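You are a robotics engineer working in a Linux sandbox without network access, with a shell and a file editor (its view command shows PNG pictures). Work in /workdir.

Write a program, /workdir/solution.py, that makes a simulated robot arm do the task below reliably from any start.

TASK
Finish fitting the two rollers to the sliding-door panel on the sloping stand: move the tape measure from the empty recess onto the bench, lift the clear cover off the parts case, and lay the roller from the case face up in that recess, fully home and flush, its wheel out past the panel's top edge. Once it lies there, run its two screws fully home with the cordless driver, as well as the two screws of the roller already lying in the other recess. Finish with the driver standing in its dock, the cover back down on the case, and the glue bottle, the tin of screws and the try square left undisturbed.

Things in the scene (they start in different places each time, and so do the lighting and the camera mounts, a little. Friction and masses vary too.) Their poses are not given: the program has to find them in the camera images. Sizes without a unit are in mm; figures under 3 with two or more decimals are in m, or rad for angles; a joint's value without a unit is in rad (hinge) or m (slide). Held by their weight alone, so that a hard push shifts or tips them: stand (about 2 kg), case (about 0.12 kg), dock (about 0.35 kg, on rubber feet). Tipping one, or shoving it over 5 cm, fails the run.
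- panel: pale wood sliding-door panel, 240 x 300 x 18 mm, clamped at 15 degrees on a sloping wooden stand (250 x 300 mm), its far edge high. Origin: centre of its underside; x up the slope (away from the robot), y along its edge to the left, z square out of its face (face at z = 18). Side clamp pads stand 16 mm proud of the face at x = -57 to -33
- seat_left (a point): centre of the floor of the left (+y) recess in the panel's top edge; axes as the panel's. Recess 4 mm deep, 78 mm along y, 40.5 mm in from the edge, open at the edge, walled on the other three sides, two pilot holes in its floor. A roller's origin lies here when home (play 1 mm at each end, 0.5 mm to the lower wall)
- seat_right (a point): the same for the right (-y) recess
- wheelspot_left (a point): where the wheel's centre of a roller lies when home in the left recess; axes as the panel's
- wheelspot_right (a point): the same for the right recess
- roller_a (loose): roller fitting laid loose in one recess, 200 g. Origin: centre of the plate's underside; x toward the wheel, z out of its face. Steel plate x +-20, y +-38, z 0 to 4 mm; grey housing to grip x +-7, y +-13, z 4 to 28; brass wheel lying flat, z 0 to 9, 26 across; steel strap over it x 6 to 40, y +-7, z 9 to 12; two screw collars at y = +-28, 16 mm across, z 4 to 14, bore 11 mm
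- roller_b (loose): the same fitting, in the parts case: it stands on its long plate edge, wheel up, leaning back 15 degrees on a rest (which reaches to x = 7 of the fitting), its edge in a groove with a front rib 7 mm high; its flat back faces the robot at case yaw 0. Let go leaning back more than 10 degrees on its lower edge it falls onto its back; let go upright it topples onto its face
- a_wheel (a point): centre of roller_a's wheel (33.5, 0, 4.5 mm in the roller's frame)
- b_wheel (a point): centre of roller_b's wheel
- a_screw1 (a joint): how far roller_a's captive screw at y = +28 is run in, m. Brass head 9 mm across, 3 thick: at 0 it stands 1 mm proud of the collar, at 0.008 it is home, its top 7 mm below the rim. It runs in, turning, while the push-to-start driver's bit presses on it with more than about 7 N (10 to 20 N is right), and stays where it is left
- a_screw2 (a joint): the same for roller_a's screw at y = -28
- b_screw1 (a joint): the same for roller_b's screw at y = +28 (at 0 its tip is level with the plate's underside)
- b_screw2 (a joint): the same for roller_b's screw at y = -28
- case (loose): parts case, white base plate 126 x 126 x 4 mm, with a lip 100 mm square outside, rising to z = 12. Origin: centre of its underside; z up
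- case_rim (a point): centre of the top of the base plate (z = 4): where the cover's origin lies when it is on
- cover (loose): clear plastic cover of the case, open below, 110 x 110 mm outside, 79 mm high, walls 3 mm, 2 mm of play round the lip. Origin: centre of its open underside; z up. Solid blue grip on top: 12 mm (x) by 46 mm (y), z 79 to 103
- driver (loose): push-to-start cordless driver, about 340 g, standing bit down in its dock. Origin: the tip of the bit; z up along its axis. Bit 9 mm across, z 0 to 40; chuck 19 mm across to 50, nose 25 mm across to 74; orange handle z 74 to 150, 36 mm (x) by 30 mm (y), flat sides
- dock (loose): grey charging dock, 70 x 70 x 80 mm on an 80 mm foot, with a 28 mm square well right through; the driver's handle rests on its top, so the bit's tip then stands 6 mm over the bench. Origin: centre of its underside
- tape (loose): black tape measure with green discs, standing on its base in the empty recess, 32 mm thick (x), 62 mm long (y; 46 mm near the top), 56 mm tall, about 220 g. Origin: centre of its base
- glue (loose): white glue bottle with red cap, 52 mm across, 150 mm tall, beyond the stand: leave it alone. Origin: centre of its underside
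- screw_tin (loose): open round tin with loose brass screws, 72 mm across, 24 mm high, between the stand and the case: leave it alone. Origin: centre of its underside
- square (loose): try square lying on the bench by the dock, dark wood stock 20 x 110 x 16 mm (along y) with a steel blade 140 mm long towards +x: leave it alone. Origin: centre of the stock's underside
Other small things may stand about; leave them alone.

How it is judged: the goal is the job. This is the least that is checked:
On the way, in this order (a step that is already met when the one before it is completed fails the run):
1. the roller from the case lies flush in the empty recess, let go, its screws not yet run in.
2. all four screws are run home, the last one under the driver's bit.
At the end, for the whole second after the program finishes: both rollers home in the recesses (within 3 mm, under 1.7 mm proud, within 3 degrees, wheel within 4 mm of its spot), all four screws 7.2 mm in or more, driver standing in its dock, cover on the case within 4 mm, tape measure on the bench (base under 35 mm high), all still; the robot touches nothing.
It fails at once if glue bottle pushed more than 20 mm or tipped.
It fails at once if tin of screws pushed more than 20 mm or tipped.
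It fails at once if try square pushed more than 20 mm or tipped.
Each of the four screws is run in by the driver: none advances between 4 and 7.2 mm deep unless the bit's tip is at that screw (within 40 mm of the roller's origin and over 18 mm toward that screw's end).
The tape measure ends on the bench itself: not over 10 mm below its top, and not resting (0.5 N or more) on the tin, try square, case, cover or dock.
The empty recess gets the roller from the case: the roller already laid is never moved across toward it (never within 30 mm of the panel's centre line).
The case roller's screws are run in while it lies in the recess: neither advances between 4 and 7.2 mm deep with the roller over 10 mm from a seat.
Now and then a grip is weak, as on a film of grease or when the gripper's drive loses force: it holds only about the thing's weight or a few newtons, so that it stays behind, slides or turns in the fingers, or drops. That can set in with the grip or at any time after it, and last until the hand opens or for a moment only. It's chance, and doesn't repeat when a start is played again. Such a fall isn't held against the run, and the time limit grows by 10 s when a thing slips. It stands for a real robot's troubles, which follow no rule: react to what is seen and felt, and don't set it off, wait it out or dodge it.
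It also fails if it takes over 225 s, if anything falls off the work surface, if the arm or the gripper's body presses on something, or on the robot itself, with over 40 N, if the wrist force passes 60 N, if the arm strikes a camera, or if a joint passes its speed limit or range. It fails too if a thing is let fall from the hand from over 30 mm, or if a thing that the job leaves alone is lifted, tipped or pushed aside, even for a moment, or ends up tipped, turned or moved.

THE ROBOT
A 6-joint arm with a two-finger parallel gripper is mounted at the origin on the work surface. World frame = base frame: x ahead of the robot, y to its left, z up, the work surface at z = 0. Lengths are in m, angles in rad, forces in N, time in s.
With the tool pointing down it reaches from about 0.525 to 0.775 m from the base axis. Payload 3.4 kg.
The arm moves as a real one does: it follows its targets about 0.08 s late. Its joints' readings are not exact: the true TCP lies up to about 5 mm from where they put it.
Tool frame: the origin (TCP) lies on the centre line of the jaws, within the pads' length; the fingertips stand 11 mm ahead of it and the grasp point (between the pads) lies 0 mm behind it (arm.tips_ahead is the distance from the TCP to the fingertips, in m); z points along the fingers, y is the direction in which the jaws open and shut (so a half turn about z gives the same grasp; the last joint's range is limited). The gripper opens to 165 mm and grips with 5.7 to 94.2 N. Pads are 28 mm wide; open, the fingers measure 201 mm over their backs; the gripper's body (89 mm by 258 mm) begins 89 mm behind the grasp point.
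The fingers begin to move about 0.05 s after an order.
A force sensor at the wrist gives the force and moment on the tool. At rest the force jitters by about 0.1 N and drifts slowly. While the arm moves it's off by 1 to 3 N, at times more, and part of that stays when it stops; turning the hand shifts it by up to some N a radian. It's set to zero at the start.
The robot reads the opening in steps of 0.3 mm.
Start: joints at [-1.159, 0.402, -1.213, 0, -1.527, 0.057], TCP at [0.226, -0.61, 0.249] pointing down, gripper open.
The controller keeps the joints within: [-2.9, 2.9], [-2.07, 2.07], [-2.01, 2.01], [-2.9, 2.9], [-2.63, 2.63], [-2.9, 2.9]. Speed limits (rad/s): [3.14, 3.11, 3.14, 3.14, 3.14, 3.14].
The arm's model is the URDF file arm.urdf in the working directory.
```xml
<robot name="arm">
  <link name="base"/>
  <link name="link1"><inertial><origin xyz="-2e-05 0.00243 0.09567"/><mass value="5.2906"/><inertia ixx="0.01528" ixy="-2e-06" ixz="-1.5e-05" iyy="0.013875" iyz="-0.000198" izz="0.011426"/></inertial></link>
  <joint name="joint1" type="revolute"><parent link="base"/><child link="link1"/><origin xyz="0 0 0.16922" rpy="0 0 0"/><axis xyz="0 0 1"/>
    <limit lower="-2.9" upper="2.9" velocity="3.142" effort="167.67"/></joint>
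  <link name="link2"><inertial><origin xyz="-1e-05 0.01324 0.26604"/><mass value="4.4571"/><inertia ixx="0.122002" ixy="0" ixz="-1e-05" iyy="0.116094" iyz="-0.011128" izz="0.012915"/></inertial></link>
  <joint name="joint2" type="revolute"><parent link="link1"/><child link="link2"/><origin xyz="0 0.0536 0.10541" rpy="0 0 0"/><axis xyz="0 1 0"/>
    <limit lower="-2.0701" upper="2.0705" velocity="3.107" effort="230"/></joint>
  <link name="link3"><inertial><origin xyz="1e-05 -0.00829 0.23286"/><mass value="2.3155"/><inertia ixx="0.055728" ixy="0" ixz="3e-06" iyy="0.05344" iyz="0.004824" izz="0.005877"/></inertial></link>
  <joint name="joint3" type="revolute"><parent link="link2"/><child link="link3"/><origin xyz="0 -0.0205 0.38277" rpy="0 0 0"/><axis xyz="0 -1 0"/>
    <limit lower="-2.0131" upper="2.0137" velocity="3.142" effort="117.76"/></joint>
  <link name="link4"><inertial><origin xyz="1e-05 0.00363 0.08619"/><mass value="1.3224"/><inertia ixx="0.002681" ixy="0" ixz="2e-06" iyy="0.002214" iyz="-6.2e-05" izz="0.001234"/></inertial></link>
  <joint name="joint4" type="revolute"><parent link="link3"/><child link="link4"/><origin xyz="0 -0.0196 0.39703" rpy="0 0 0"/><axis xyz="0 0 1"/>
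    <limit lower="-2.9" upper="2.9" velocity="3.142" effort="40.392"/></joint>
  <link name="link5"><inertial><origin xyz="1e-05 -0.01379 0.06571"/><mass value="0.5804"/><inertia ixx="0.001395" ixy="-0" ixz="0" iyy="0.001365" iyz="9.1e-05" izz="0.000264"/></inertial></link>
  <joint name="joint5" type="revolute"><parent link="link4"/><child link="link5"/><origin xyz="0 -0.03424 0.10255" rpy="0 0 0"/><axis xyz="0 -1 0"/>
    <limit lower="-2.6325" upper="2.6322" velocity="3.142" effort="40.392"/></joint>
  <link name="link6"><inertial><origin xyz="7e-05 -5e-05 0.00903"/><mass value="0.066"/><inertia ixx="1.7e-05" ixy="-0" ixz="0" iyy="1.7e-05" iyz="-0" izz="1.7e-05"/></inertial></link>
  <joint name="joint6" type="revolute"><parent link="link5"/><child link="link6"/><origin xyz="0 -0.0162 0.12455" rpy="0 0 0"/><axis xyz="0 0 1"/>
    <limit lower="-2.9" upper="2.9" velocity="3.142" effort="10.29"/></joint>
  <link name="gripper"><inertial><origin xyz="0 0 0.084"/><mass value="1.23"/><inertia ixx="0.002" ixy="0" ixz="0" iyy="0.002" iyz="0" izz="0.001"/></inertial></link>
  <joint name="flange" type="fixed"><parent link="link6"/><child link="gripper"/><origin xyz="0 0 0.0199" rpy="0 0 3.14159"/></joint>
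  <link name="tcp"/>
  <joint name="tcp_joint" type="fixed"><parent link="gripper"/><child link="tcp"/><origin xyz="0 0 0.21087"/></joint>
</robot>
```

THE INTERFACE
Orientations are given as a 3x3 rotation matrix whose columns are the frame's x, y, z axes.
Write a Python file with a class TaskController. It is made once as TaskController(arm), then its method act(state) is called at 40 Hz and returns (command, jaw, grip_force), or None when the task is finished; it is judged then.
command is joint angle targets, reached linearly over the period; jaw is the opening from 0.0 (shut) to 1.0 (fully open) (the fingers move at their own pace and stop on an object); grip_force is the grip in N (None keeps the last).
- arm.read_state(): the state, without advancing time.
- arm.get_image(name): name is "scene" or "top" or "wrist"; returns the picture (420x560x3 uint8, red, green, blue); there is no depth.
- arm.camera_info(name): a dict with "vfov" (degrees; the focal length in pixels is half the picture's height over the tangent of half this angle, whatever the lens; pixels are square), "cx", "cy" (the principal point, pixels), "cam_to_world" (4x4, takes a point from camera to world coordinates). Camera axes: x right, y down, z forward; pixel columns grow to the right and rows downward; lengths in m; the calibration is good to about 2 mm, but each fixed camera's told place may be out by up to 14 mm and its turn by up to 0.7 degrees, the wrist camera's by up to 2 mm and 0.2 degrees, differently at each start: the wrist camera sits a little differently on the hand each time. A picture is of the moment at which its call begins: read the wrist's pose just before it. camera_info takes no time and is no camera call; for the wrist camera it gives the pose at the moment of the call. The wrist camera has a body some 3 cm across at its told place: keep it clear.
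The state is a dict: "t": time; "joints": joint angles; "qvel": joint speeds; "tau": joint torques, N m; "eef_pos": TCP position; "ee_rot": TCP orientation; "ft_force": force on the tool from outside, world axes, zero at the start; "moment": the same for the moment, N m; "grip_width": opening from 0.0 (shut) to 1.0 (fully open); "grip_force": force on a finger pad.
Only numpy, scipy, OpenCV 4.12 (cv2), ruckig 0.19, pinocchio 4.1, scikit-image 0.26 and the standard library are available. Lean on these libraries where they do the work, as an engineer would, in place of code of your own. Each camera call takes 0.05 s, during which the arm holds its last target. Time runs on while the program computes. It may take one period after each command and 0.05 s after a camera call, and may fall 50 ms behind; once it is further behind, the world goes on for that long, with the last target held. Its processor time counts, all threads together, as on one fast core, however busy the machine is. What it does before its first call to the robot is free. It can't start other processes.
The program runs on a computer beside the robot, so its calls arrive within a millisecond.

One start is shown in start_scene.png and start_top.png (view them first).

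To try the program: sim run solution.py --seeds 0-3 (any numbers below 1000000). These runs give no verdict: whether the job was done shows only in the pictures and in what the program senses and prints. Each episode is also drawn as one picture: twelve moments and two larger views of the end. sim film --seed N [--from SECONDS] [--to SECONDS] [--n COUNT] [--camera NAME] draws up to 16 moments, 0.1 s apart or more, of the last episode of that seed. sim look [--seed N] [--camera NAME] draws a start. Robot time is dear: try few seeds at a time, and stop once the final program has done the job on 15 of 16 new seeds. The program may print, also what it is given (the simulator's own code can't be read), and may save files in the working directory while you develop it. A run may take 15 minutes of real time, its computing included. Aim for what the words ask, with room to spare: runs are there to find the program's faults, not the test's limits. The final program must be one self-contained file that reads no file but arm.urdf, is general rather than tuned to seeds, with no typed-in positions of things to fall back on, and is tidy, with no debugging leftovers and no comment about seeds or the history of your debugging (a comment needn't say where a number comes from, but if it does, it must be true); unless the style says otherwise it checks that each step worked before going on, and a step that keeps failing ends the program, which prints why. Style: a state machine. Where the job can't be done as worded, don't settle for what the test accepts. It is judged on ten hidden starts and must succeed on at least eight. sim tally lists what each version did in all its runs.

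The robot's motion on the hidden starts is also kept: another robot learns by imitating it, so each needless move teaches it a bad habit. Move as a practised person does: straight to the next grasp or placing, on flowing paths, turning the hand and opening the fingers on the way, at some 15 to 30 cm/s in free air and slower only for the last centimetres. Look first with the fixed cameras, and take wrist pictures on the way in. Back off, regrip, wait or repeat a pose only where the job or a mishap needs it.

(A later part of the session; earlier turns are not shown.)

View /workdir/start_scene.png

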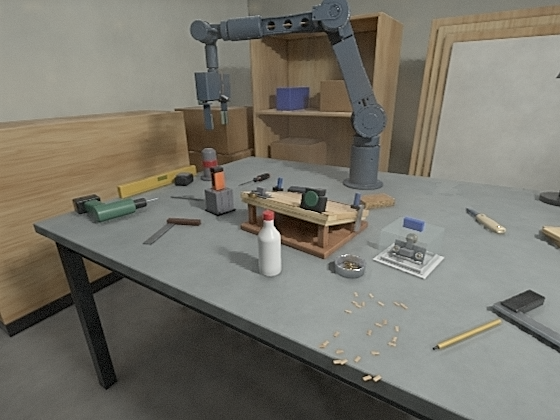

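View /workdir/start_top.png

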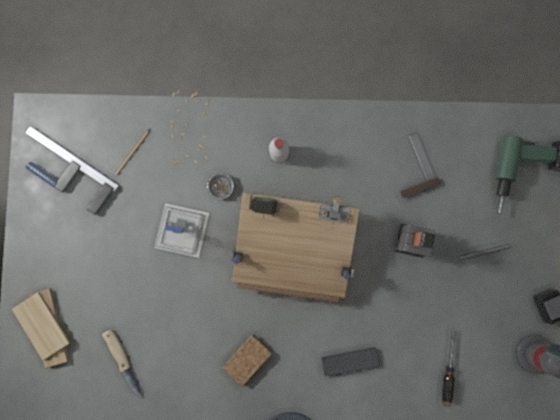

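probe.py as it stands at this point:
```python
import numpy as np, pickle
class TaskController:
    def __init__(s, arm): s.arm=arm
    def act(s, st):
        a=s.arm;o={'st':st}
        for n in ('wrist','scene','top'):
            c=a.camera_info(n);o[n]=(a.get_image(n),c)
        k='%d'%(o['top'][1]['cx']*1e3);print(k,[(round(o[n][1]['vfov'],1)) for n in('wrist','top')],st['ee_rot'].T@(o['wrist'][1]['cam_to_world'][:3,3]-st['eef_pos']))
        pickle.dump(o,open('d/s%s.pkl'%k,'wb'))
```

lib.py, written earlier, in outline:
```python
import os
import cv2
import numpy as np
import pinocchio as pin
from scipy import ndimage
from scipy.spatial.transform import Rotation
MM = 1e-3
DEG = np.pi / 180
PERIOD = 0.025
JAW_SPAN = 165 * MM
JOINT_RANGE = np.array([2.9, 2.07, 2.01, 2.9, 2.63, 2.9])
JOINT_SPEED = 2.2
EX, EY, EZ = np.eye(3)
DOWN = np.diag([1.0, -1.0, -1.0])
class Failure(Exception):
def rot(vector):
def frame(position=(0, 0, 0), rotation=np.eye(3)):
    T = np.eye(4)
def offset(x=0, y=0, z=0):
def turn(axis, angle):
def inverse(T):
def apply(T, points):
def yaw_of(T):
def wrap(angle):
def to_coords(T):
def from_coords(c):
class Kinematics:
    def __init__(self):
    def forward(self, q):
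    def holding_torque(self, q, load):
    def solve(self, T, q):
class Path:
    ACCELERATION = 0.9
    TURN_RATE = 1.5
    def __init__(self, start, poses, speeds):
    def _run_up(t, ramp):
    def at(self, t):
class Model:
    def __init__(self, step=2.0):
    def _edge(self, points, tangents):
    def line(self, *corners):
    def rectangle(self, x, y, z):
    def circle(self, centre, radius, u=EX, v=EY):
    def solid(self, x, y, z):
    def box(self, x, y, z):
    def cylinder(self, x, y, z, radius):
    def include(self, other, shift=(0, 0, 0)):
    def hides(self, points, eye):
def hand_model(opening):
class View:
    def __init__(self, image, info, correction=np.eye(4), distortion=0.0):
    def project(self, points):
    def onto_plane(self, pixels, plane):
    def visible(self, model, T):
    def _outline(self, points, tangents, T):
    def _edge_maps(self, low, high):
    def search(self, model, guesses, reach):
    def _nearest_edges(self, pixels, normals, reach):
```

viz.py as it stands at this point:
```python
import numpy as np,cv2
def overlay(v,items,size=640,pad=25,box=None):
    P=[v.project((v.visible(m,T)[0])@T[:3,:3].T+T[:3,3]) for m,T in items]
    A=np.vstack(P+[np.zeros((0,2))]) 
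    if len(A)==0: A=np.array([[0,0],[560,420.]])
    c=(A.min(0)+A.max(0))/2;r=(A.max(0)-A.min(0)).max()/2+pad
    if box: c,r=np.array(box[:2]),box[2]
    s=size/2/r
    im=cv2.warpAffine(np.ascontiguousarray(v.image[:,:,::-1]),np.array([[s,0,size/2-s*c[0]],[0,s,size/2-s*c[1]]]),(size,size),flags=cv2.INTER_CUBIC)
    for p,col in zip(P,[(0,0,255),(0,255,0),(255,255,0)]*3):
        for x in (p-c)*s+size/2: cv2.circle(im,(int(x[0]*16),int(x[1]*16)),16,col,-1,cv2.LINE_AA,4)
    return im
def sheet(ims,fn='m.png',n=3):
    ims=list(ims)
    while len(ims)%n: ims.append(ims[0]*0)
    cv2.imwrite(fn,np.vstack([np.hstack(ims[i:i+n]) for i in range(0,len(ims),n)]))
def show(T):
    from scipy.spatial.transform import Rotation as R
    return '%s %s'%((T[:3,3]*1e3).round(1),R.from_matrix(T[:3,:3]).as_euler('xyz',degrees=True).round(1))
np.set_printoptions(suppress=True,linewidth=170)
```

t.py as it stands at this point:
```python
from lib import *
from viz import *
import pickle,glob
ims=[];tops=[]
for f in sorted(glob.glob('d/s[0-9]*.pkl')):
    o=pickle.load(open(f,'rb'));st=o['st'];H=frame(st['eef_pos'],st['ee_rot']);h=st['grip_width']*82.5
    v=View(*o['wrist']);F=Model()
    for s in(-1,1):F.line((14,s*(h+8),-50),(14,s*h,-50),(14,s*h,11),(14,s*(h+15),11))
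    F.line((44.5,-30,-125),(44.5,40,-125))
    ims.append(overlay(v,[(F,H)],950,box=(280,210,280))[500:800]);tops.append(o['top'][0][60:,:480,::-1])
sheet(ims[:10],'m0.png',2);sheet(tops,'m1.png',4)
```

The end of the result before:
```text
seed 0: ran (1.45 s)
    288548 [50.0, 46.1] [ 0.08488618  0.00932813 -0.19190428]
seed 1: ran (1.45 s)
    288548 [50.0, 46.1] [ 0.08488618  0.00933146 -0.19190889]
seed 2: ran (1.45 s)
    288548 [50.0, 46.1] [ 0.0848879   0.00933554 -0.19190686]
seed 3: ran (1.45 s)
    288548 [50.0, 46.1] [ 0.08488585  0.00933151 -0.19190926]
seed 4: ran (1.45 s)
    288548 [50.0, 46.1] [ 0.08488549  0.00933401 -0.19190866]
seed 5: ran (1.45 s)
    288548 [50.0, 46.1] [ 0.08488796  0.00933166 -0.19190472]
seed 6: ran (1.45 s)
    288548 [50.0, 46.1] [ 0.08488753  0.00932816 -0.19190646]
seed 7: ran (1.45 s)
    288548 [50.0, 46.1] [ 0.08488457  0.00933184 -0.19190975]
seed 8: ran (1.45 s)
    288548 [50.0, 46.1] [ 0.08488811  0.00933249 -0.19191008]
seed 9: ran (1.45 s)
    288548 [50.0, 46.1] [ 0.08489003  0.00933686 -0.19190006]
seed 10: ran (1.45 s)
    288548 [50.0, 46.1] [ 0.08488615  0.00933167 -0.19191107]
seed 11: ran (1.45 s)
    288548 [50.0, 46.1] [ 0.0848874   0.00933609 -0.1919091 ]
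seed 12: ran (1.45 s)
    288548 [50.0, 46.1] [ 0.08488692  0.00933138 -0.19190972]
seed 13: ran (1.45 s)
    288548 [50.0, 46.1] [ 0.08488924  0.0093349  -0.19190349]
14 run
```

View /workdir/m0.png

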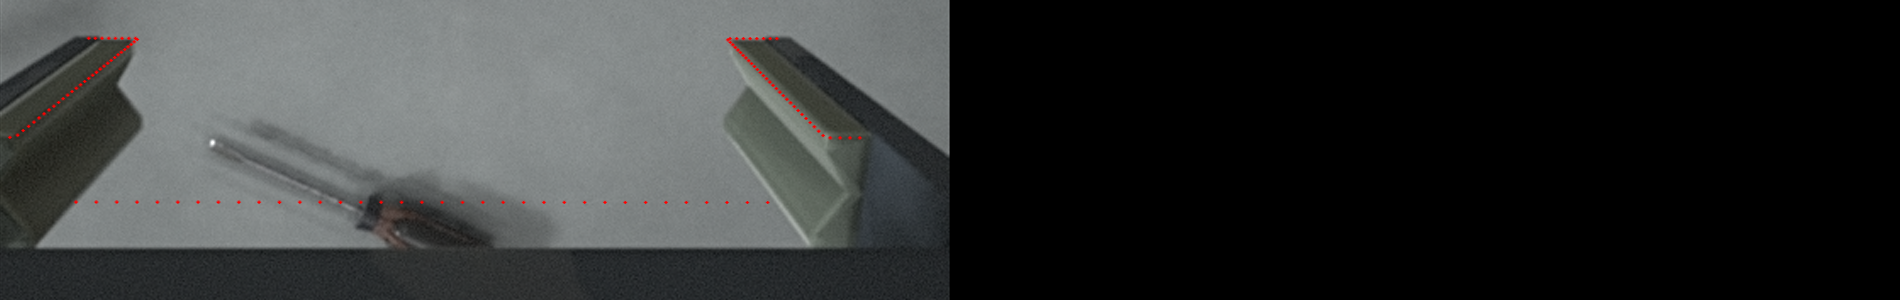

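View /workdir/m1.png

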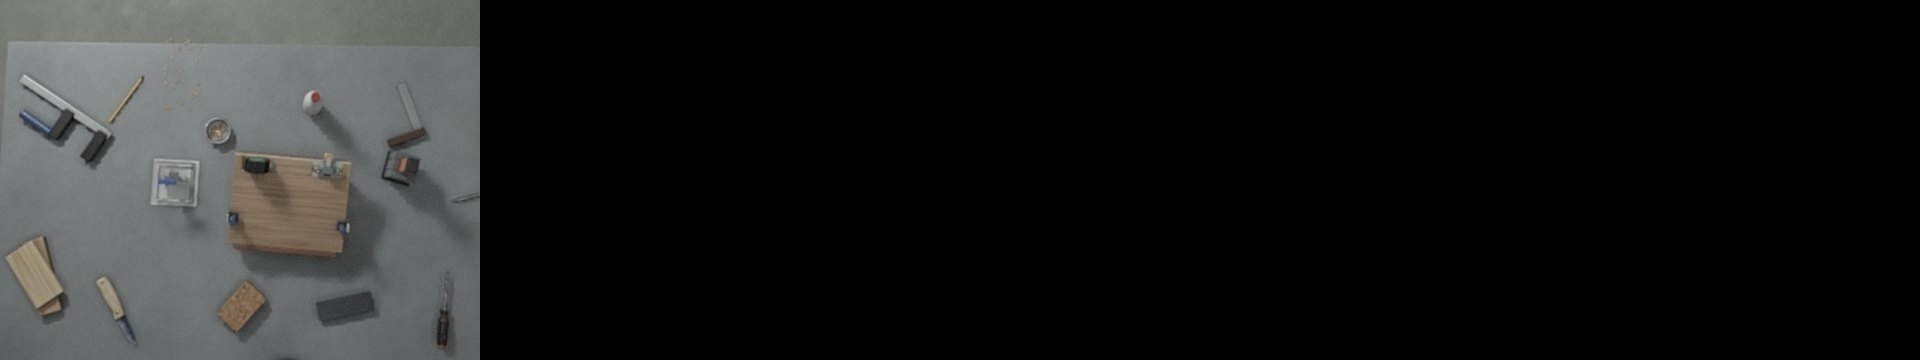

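```bash
cd /workdir; sed -i "s/k='%d'%(o\['top'\]\[1\]\['cx'\]\*1e3).*/k='%d'%(o['top'][1]['cam_to_world'][0,3]*1e6);print(k)/" probe.py; sim run probe.py --seeds 0-10 | grep -v -e peaks -e printed | paste - -; python3 t.py
```

View /workdir/m0.png

View /workdir/m1.png

```text
seed 0: ran (1.45 s)	    531871
seed 1: ran (1.45 s)	    504470
seed 2: ran (1.45 s)	    522913
seed 3: ran (1.45 s)	    535012
seed 4: ran (1.45 s)	    507167
seed 5: ran (1.45 s)	    518578
seed 6: ran (1.45 s)	    542207
seed 7: ran (1.45 s)	    499255
seed 8: ran (1.45 s)	    540400
seed 9: ran (1.45 s)	    524055
seed 10: ran (1.45 s)	    546037
11 run
```

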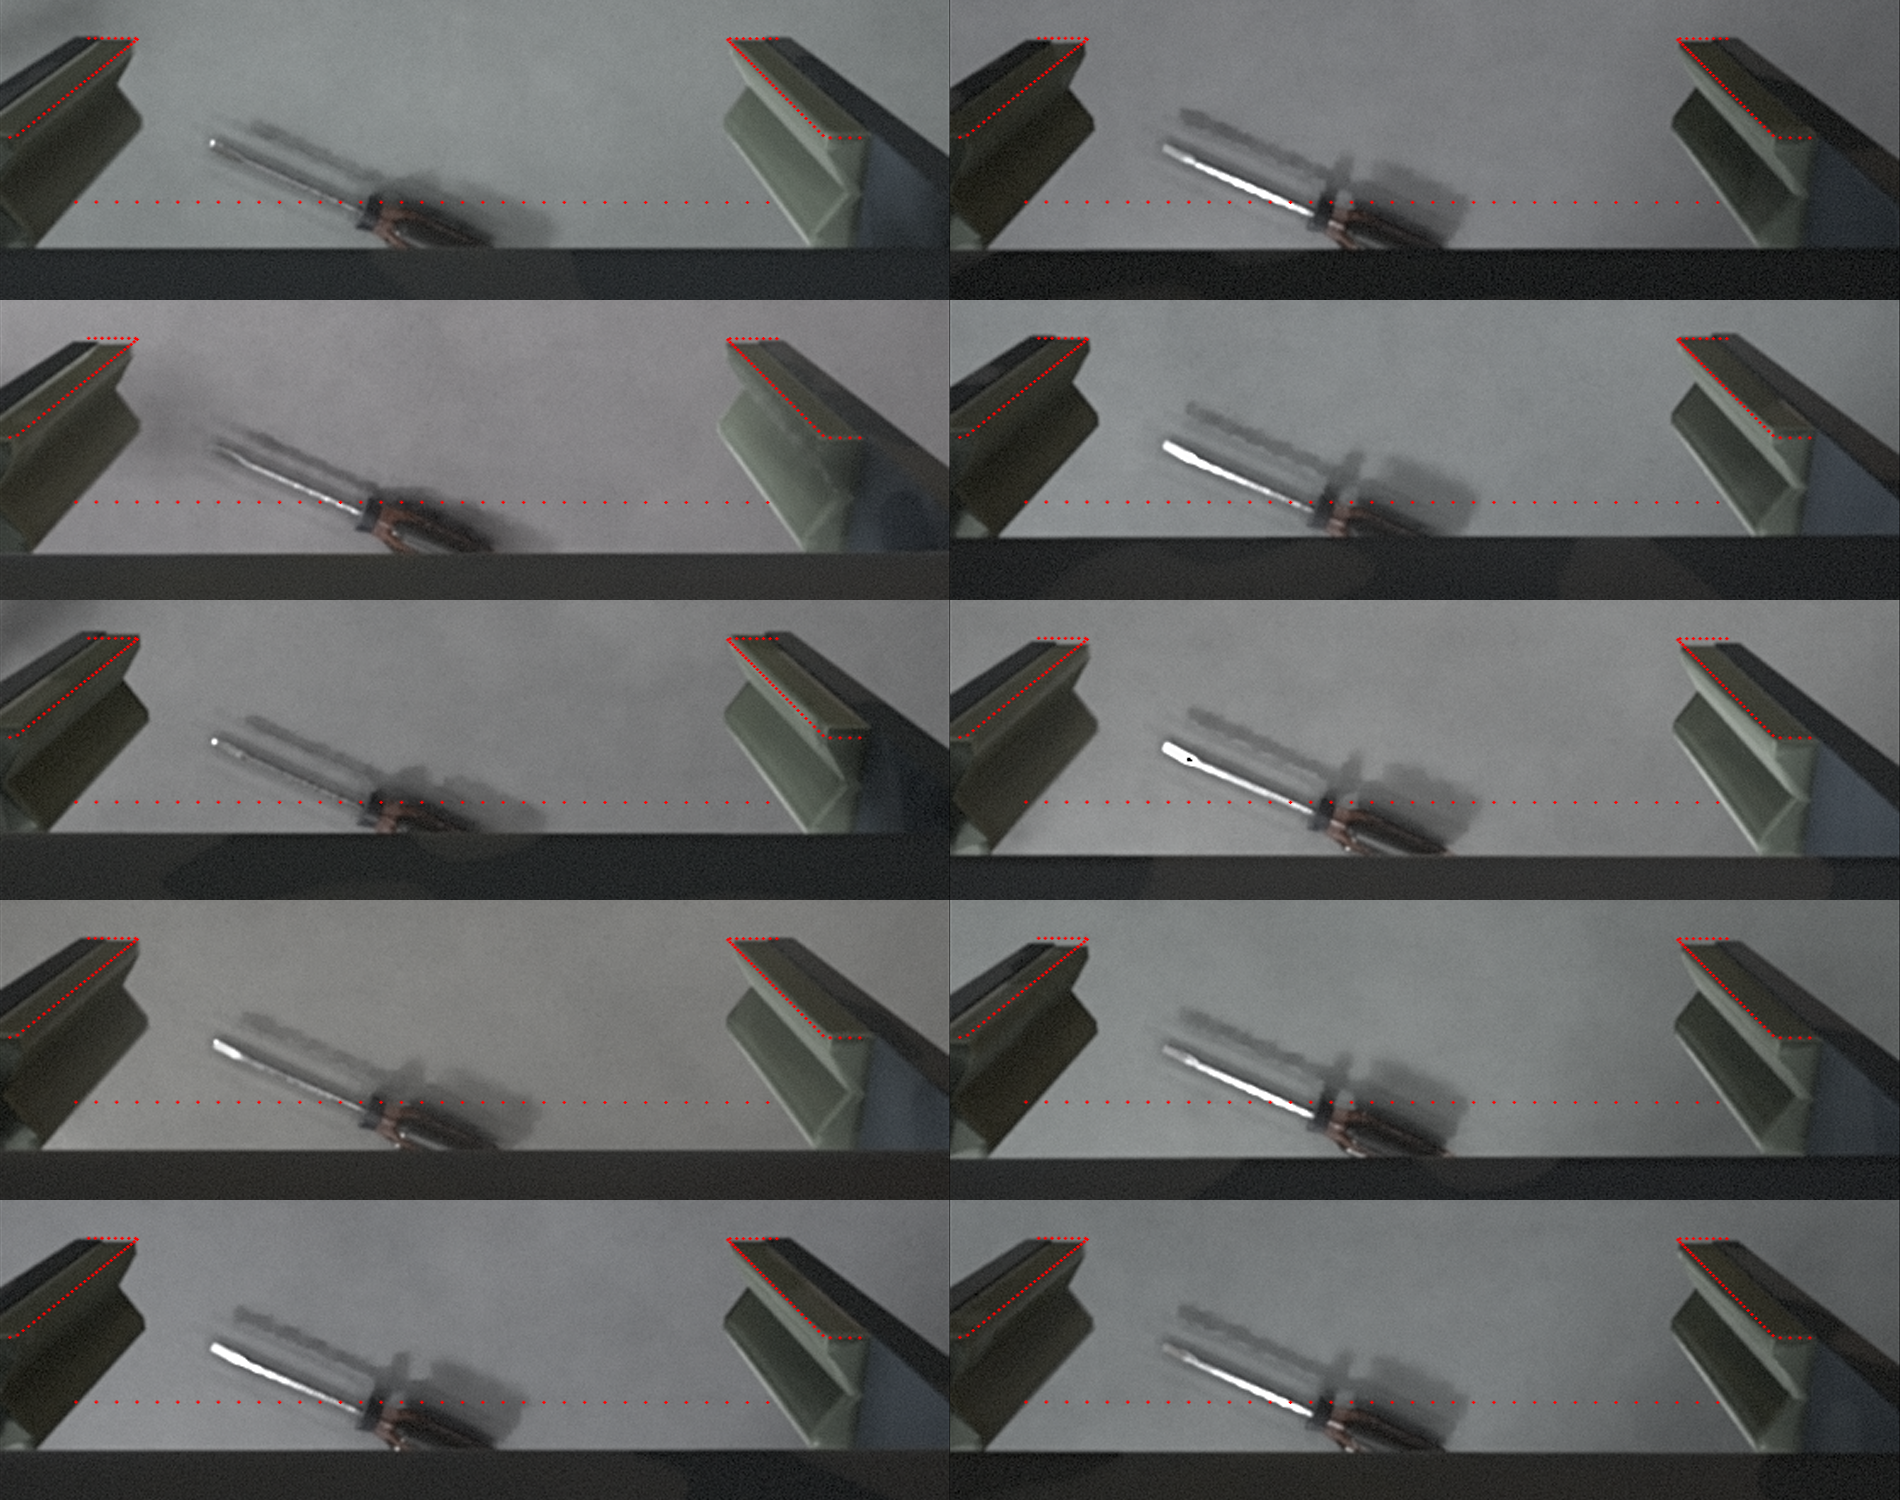

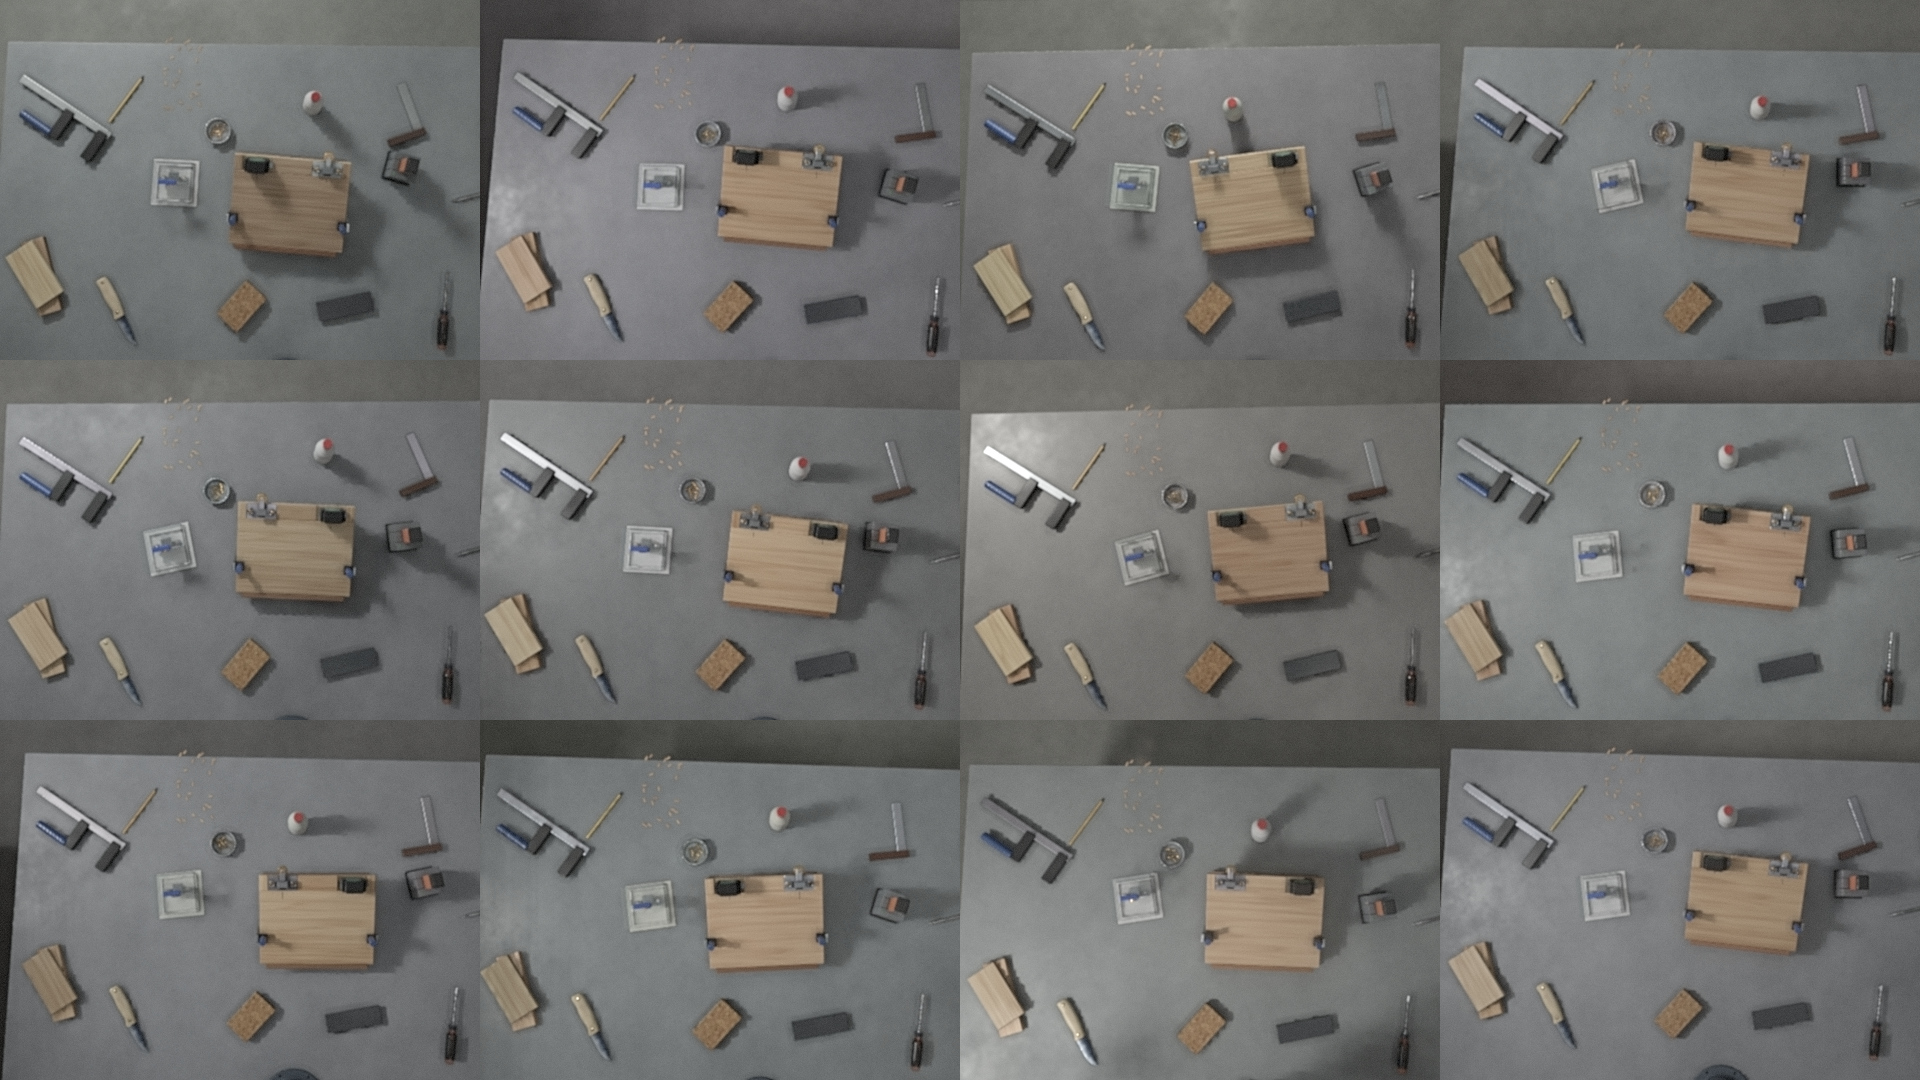

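```bash
cd /workdir; cat > src/d_things.py <<'E'


# ---------------------------------------------------------------- the things

SLOPE = turn(EY, -15 * DEG)
EDGE_HEIGHT = 114 * MM      # of the panel's top edge on its stand; refined from the wrist
SEAT_SPACING = 91           # mm from the panel's centre line to a recess; refined likewise

ROLLER = (Model().box((-20, 20), (-38, 38), (0, 4)).box((-7, 7), (-13, 13), (4, 28))
          .box((6, 40), (-7, 7), (9, 12)).cylinder(33.5, 0, (1, 8), 12.8)
          .cylinder(0, 28, (4, 14), 8).circle((0, 28, 15), 4.5)
          .cylinder(0, -28, (4, 14), 8).circle((0, -28, 15), 4.5))
PANEL = Model(5).rectangle((-240, 0), (-150, 150), 0)   # origin: middle of the face's top edge
TAPE = Model(3).box((-16, 16), (-31, 31), (0, 46)).box((-16, 16), (-23, 23), (46, 56))
CASE = Model(3).rectangle((-63, 63), (-63, 63), 4)
COVER = Model().box((-6, 6), (-23, 23), (79, 103))
DOCK = (Model(3).box((-35, 35), (-35, 35), (4, 80)).rectangle((-40, 40), (-40, 40), 4)
        .rectangle((-14, 14), (-14, 14), 80))
HANDLE = Model().box((-18, 18), (-15, 15), (74, 160))
CLOSED_CASE = Model().include(CASE).include(COVER, (0, 0, 4))
FULL_DOCK = Model().include(DOCK).include(HANDLE, (0, 0, 6))


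def turned(T, degrees):
    return [T @ turn(EZ, angle * DEG) for angle in degrees]


def tints(view):
    """Red, green and blue shares of each pixel, with the bench taken as neutral."""
    balanced = view.smooth / np.median(view.smooth[::8, ::8], axis=(0, 1)) + 0.05
    return cv2.split(balanced / cv2.transform(balanced, np.ones((1, 3)))[..., None])


def blobs(mask, least):
    """The pixels of each patch of the mask, largest first."""
    _, labels, stats, _ = cv2.connectedComponentsWithStats(mask.astype(np.uint8))
    return [np.argwhere(labels[y:y + h, x:x + w] == k)[:, ::-1] + (x, y)
            for k in np.argsort(-stats[:, 4]) for x, y, w, h, area in [stats[k]] if k and area >= least]


def find_panel(top):
    red, _, blue = tints(top)
    patches = blobs(red - blue > 0.08, 4000)
    if not patches:
        raise Failure("the panel is not in the top picture")
    middle = frame((0, 0, EDGE_HEIGHT - 120 * MM * np.sin(15 * DEG)))
    centre, _, angle = cv2.minAreaRect(top.onto_plane(patches[0], middle)[:, :2].astype(np.float32))
    yaw = (angle + 45) % 90 - 45
    guesses = [T @ SLOPE @ offset(120) for T in turned(frame((*centre, 0)) @ middle, yaw + np.array([-2, 0, 2]))]
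    return top.refine(PANEL, top.search(PANEL, guesses, 0.02)[0][1], (10, 10, 2, 0, 0, 2))[1]


def find_by_colour(top, name, mask, height, model):
    """The upright thing that fits best under one of the coloured patches, seen at a height."""
    found = []
    for patch in [patch for patch in blobs(mask, 15) if len(patch) < 400][:5]:
        spot = top.onto_plane(patch.mean(0), offset(z=height)) * [1, 1, 0]
        found += top.search(model, turned(frame(spot), range(-32, 33, 8)), 0.015)[:1]
    if not found:
        raise Failure(f"the {name} is not in the top picture")
    return top.refine(model, max(found, key=lambda item: item[0])[1], (10, 10, 0, 0, 0, 5), (2, 2, 2))[1]
E
cat src/a_motion.py src/c_vision.py src/d_things.py > lib.py; cat > t.py <<'E'
from lib import *
from viz import *
import pickle,glob,time
ims=[];K=Kinematics();D=frame(rotation=DOWN)
def ik(T):
    c=to_coords(T);az=np.arctan2(c[1],c[0]);return K.solve(T,np.array([az,.6,-1.2,0,-1.4,az-c[5]]))
res=[]
for f in sorted(glob.glob('d/s[0-9]*.pkl')):
    o=pickle.load(open(f,'rb'));t=time.time();v=View(*o['top']);r,g,b=tints(v)
    P=find_panel(v);C=find_by_colour(v,'c',b-r>.12,95,CLOSED_CASE);Dk=find_by_colour(v,'d',r-g>.14,120,FULL_DOCK)
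    print(show(P),show(C),show(Dk),round(time.time()-t,2))
    ims.append(overlay(v,[(PANEL,P),(CASE,C),(FULL_DOCK,Dk)])[170:470])
    R=C@offset(2,0,25)@turn(EZ,np.pi)@turn(EY,-75*DEG)
    for s in(1,-1):
      for fl in (0,np.pi):
        G=lambda l:offset(1,0,16)@turn(EY,l*DEG)@D@offset(-14,0,-11)@turn(EZ,fl)
        a=[l for l in range(20,71,5) if ik(R@G(l)) is not None and ik(offset(10,0,50)@R@G(l)) is not None];b_=[l for l in range(20,71,5) if ik(P@offset(-15,91*s,-4)@G(l)) is not None]
        print('    ',s,round(fl),a[:1]+a[-1:],b_[:1]+b_[-1:],sorted(set(a)&set(b_)),end='')
    print()
    st=o['st'];H=frame(st['eef_pos'],st['ee_rot']);h=st['grip_width']*82.5;v=View(*o['wrist']);row=[]
    LL=[[(14,s*(h+1),11),(14,s*(h+7),11)] for s in(-1,1)]+[[(14,s*(h+11),11),(14,s*(h+16),11)] for s in(-1,1)]+[[(14,s*(h+18),8),(14,s*(h+18),-15)] for s in(-1,1)]+[[(-14,s*h,0),(-14,s*h,-35)] for s in(-1,1)]+[[(44.5,-15,-131),(44.5,35,-131)]]
    for l in LL:
        F=Model().line(*l);d,s=v._nearest_edges(*v._outline(F.points,F.tangents,H),25);row.append(np.median(d))
    res.append(row)
print(np.round(res,1),np.mean(res,0).round(1))
sheet(ims)
E
python3 t.py
```

View /workdir/m.png

```text
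[618.   -1.7 117.1] [  0. -15.  -5.] [556.4 321.7   0. ] [ 0.  -0.  -2.7] [768.2 -66.   -0. ] [ -0.    0.  -11.9] 0.3
     1 0 [40, 70] [20, 60] [40, 45, 50, 55, 60]     1 3 [40, 70] [20, 60] [55, 60]     -1 0 [40, 70] [20, 65] [40, 45, 50, 55, 60, 65]     -1 3 [40, 70] [] []
[633.8 -16.5 115.8] [  0.  -15.   -3.5] [535.6 316.3   0. ] [ 0.  -0.   0.5] [781.4 -18.3   0. ] [  0.    0.  -16.7] 0.24
     1 0 [35, 70] [20, 60] [35, 40, 45, 50, 55, 60]     1 3 [35, 70] [60, 60] [60]     -1 0 [35, 70] [20, 60] [35, 40, 45, 50, 55, 60]     -1 3 [35, 70] [] []
[620.2  29.1 115.6] [  0.  -15.    6.2] [542.2 344.4   0. ] [ 0.  -0.  -5.8] [734.5  55.1  -0. ] [-0.   0.  21.8] 0.23
     1 0 [35, 70] [20, 65] [35, 40, 45, 50, 55, 60, 65]     1 3 [35, 70] [] []     -1 0 [35, 70] [20, 60] [35, 40, 45, 50, 55, 60]     -1 3 [35, 70] [] []
[640.7 -39.8 112.1] [  0.1 -15.   -6.5] [542.5 332.1  -0. ] [-0.  -0.  13.1] [752.9 -71.1  -0. ] [-0.   0.  -6.6] 0.23
     1 0 [40, 70] [20, 55] [40, 45, 50, 55]     1 3 [40, 70] [] []     -1 0 [40, 70] [20, 55] [40, 45, 50, 55]     -1 3 [40, 70] [] []
[643.6 -17.2 115.4] [ -0.  -15.   -3.4] [536.5 330.9  -0. ] [ 0.  -0.  10.8] [ 777.8 -100.2   -0. ] [ -0.   -0.  -21.4] 0.24
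     1 0 [40, 70] [20, 55] [40, 45, 50, 55]     1 3 [40, 70] [] []     -1 0 [40, 70] [20, 55] [40, 45, 50, 55]     -1 3 [40, 70] [] []
[627.  -53.4 120.9] [ -0.1 -15.   -5.6] [542.2 336.4   0. ] [ 0.  -0.  -2.4] [766.6 -89.1  -0. ] [ -0.    0.  -13.5] 0.24
     1 0 [40, 70] [20, 60] [40, 45, 50, 55, 60]     1 3 [40, 70] [] []     -1 0 [40, 70] [20, 60] [40, 45, 50, 55, 60]     -1 3 [40, 70] [] []
[661.2 -32.4 119. ] [ -0.2 -15.    3.5] [539.8 311.9  -0. ] [-0.  -0.  13.5] [807.3 -88.9  -0. ] [-0.  -0.  -9.9] 0.23
     1 0 [40, 70] [20, 55] [40, 45, 50, 55]     1 3 [40, 70] [] []     -1 0 [40, 70] [20, 50] [40, 45, 50]     -1 3 [40, 70] [] []
[640.6 -57.9 118.6] [ -0.  -15.   -7.1] [531.3 361.    0. ] [0.  0.  5.9] [791.4  -9.4  -0. ] [-0.   0.   8.3] 0.24
     1 0 [40, 70] [20, 55] [40, 45, 50, 55]     1 3 [40, 70] [] []     -1 0 [40, 70] [20, 55] [40, 45, 50, 55]     -1 3 [40, 70] [] []
[607.5 -56.4 119.4] [ -0.  -15.    1.5] [551.8 321.2   0. ] [ 0.  -0.   6.6] [753.  -14.2  -0. ] [-0.  -0.  20.3] 0.24
     1 0 [40, 70] [20, 65] [40, 45, 50, 55, 60, 65]     1 3 [40, 70] [] []     -1 0 [40, 70] [20, 65] [40, 45, 50, 55, 60, 65]     -1 3 [40, 70] [] []
[1252.    -8.1  114.1] [  0.  -15.    1.9] [538.7 310.5   0. ] [0.  0.  8.5] [775.  -33.1   0. ] [ -0.   -0.  -17.4] 0.24
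     1 0 [40, 70] [] []     1 3 [40, 70] [] []     -1 0 [40, 70] [] []     -1 3 [40, 70] [] []
[625.7 -50.7 118.8] [  0.  -15.   -1.2] [566.  299.3  -0. ] [0.  0.  9.5] [751. -58.  -0.] [-0.   0.  27.9] 0.23
     1 0 [45, 70] [20, 60] [45, 50, 55, 60]     1 3 [45, 70] [] []     -1 0 [45, 70] [20, 60] [45, 50, 55, 60]     -1 3 [45, 70] [] []
[648.9 -57.6 115. ] [ -0.  -15.   -5.2] [541.3 344.    0. ] [ 0. -0.  9.] [763.1  -3.9  -0. ] [-0.   0.  10.3] 0.24
     1 0 [40, 70] [20, 55] [40, 45, 50, 55]     1 3 [40, 70] [] []     -1 0 [40, 70] [20, 55] [40, 45, 50, 55]     -1 3 [40, 70] [] []
[[-0.8  0.7  0.8 -0.8  0.9 -0.9  4.  -5.4  6.2]
 [-2.8  1.6 -1.1 -0.5 -1.   0.2  2.4 -4.4  6.6]
 [-3.6  2.8 -2.   1.  -1.   3.1  3.3 -1.5  9.2]
 [-0.1 -0.9  1.4 -3.2 -0.5 -1.5  2.4 -6.1 -0.7]
 [ 2.3 -2.2  4.1 -4.2  1.9 -3.7  4.  -7.6 -2.7]
 [-3.6  4.2 -2.   2.6 -3.7  2.1 -0.3 -3.5 10.5]
 [-1.5  1.3  0.1 -0.4 -1.6 -1.7  1.  -6.9  7.3]
 [-4.5  3.5 -3.   1.5 -3.8  0.6 -0.8 -4.8 11.3]
 [-2.2  1.6 -0.6 -0.3 -0.7 -0.7  2.2 -5.4  7.2]
 [-2.3  2.9 -0.8  1.1 -0.6  1.8  2.8 -3.1  8.4]
 [-3.   2.4 -1.3  0.8 -1.9 -0.9  0.9 -4.8  9.4]
 [-3.1  2.6 -1.9  0.8 -1.5  3.6  2.6 -1.2  7.3]] [-2.1  1.7 -0.5 -0.1 -1.1  0.2  2.  -4.6  6.7]
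```

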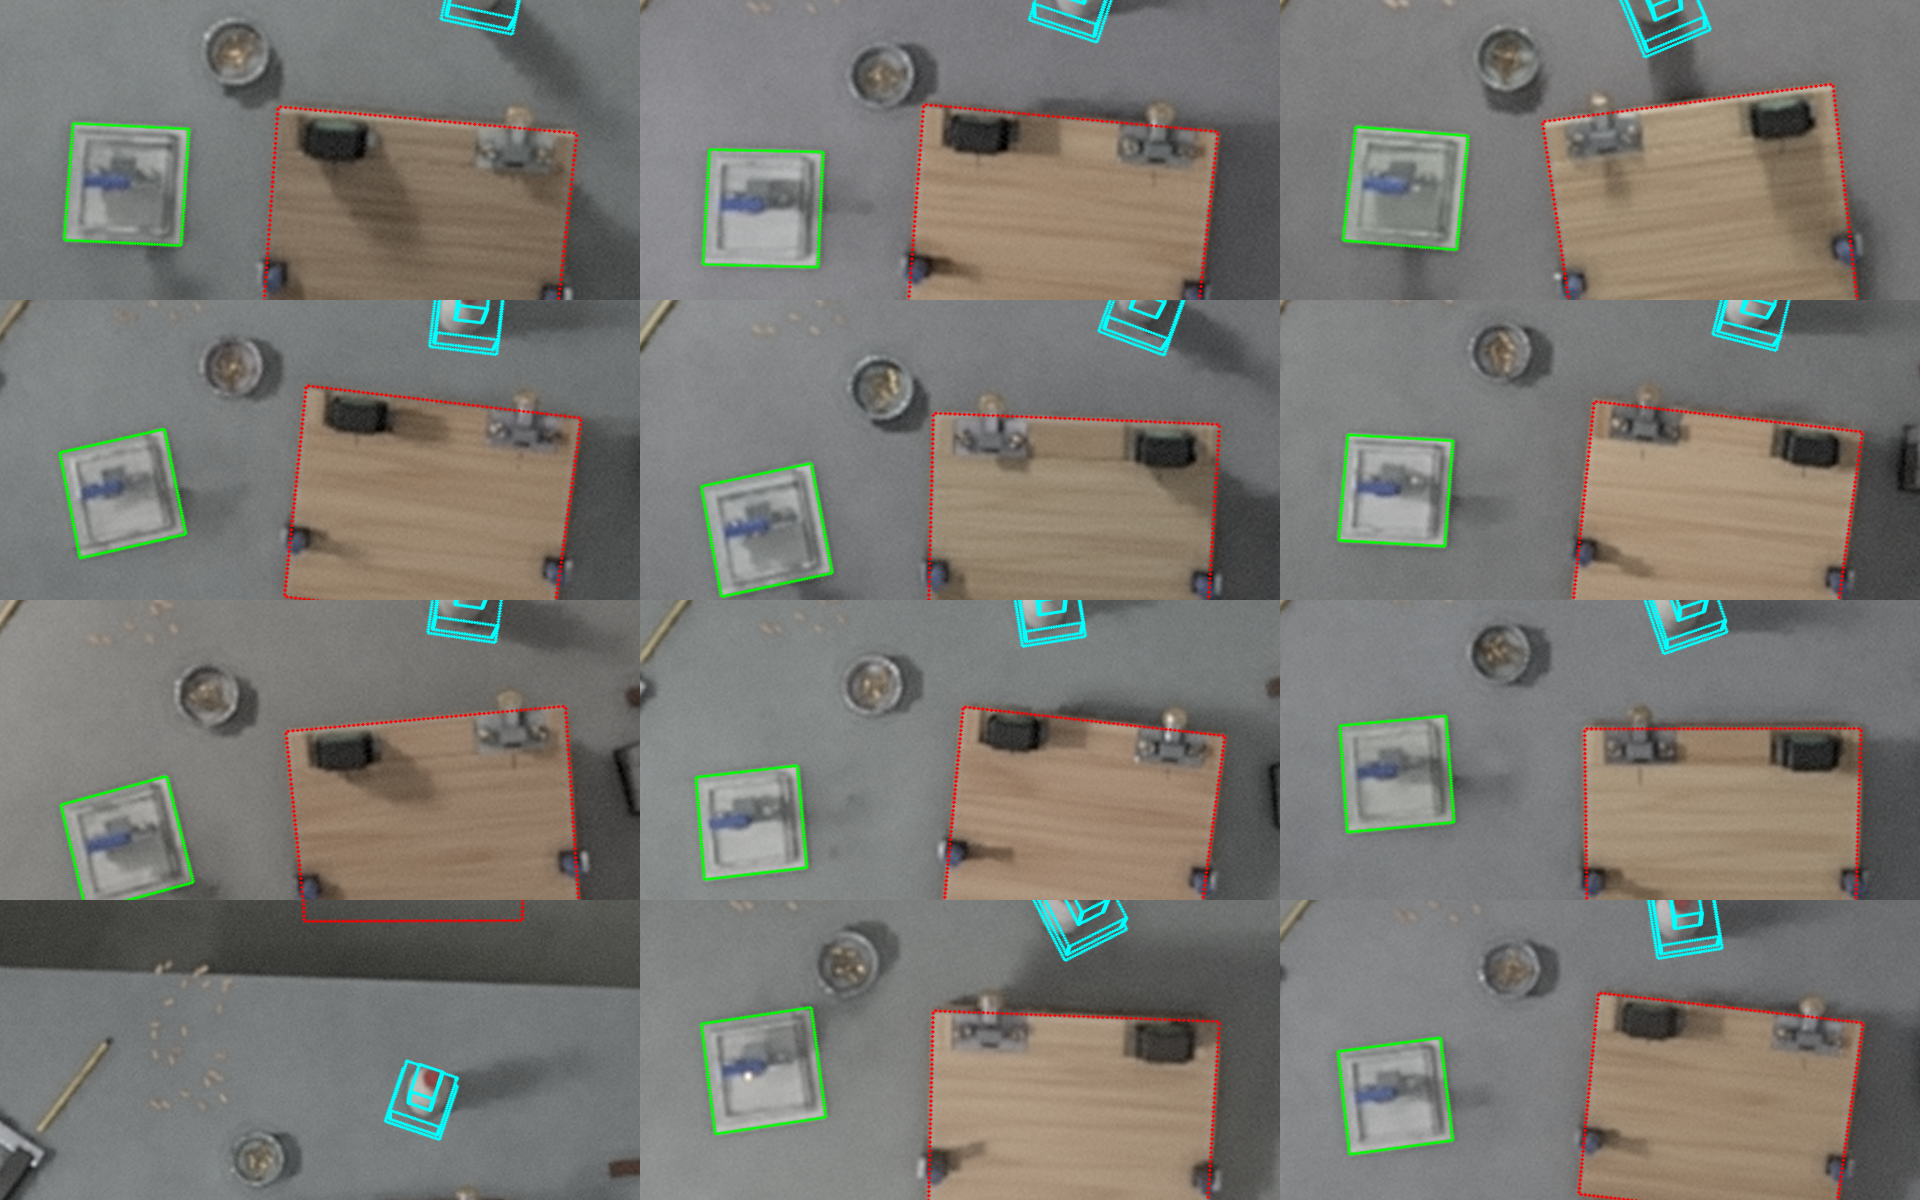

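```bash
cd /workdir; python3 - <<'E'
s=open('src/d_things.py').read()
s=s.replace('''    """Red, green and blue shares of each pixel, with the bench taken as neutral."""
    balanced = view.smooth / np.median(view.smooth[::8, ::8], axis=(0, 1)) + 0.05
''','''    """Red, green and blue shares of each pixel; the bench, and all beyond reach, is neutral."""
    angles = np.linspace(-90, 90, 19) * DEG
    rim = view.project(0.85 * np.c_[np.cos(angles), np.sin(angles), 0 * angles])
    near = cv2.fillPoly(np.zeros(view.image.shape[:2], np.uint8), [rim.astype(np.int32)], 1) > 0
    balanced = view.smooth / np.median(view.smooth[::8, ::8][near[::8, ::8]], axis=0) + 0.05
    balanced[~near] = 1
''')
s=s.replace('''def turned(''','''def finger_outline(opening):
    """The edges of the open hand that stand out against the bench in a wrist picture."""
    model = Model().line((44.5, -15, -132.7), (44.5, 35, -132.7))
    for side in (-1, 1):
        pad, back = side * opening / MM / 2, side * (opening / MM / 2 + 18.2)
        model.line((13, pad + side, 11), (13, pad + 7 * side, 11)).line((-12.6, pad, 0), (-12.6, pad, -35))
        model.line((14, back - 7 * side, 11), (14, back, 11), (14, back, -20))
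    return model


def turned(''')
open('src/d_things.py','w').write(s)
E
cat src/a_motion.py src/c_vision.py src/d_things.py > lib.py; cat > t.py <<'E'
from lib import *
from viz import *
import pickle,glob,time
ims=[]
for f in sorted(glob.glob('d/s[0-9]*.pkl')):
    o=pickle.load(open(f,'rb'));t=time.time();v=View(*o['top']);r,g,b=tints(v)
    m=(r-g>.075)&(g-b>.01)
    P=find_panel(v);Dk=find_by_colour(v,'d',m,120,FULL_DOCK)
    u=v.project(apply(Dk,[0,.015,.12])).round().astype(int)
    print([len(x) for x in blobs(m,15)],(r-g)[u[1],u[0]].round(2),(g-b)[u[1],u[0]].round(2),show(Dk),P[0,3].round(2),end=' ')
    ims.append(overlay(v,[(FULL_DOCK,Dk)],320,10))
    st=o['st'];H=frame(st['eef_pos'],st['ee_rot']);v=View(*o['wrist']);F=finger_outline(st['grip_width']*JAW_SPAN)
    q,T=v.refine(F,H,(1.5,1.5,1.5,.1,.1,.15),(12,8,5,3,2,2));print(round(q,2),show(inverse(H)@T))
sheet(ims,n=6)
E
python3 t.py
```

View /workdir/m.png

```text
[565, 382, 81] 0.1 0.04 [ 594.4 -296.5   -0. ] [ -0.    0.  -17.3] 0.62 0.93 [ 0.6 -0.3 -0.7] [ 0.  0. -0.]
[67, 34, 26, 21, 19, 17] 0.1 0.04 [ 553.7 -326.3   -0. ] [ -0.    0.  -17.1] 0.63 0.93 [-0.2 -0.4  0.2] [ 0.  -0.  -0.2]
[145, 37, 36, 16, 15] 0.09 0.03 [ 550.8 -308.4   -0. ] [-0.  -0.  14.4] 0.62 0.92 [-0.9 -1.3  0.4] [ 0.  -0.  -0.1]
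[710, 274, 103] 0.12 0.03 [ 584.1 -313.     0. ] [ 0. -0. -0.] 0.64 0.73 [1.  0.9 0.2] [ 0.  -0.  -0.2]
[121, 95, 74] 0.12 0.04 [ 556.  -306.7   -0. ] [-0.  -0.   2.9] 0.64 0.89 [1.5 0.4 0.4] [-0.   0.1 -0.1]
[301, 259, 98, 29] 0.11 0.05 [ 585.  -307.8   -0. ] [-0.  -0.  -3.1] 0.63 0.93 [-1.5  0.3  1. ] [-0. -0.  0.]
[121, 99, 85, 40, 35, 25] 0.11 0.04 [ 600.6 -295.    -0. ] [ 0.  -0.  13.4] 0.66 0.95 [ 0.1  0.8 -0.2] [-0.   0.1 -0.1]
[630, 347, 91, 87, 45, 25] 0.11 0.05 [ 556.4 -321.5   -0. ] [-0.   0.   2.1] 0.64 0.98 [-1.2  0.5  0.3] [ 0.  -0.  -0.2]
[157, 146, 109, 99, 35] 0.12 0.05 [ 599.5 -351.8   -0. ] [-0.  -0.  14.1] 0.61 0.97 [ 0.   0.  -0.2] [ 0.  -0.  -0.1]
[660, 293, 128, 96, 27] 0.12 0.05 [ 552.2 -345.8   -0. ] [ -0.   -0.  -15.2] 0.62 0.93 [-0.5 -0.6  0.2] [-0. -0.  0.]
[69, 39, 32, 21] 0.1 0.04 [ 550.8 -358.5   -0. ] [0. 0. 9.] 0.63 0.79 [-0.1  0.8 -0.8] [ 0.  -0.  -0.1]
[97, 47, 44, 21] 0.12 0.04 [ 589.  -335.5   -0. ] [-0.  -0.   0.9] 0.65 0.64 [-0.7 -0.6  0.5] [ 0.  -0.1 -0.1]
```

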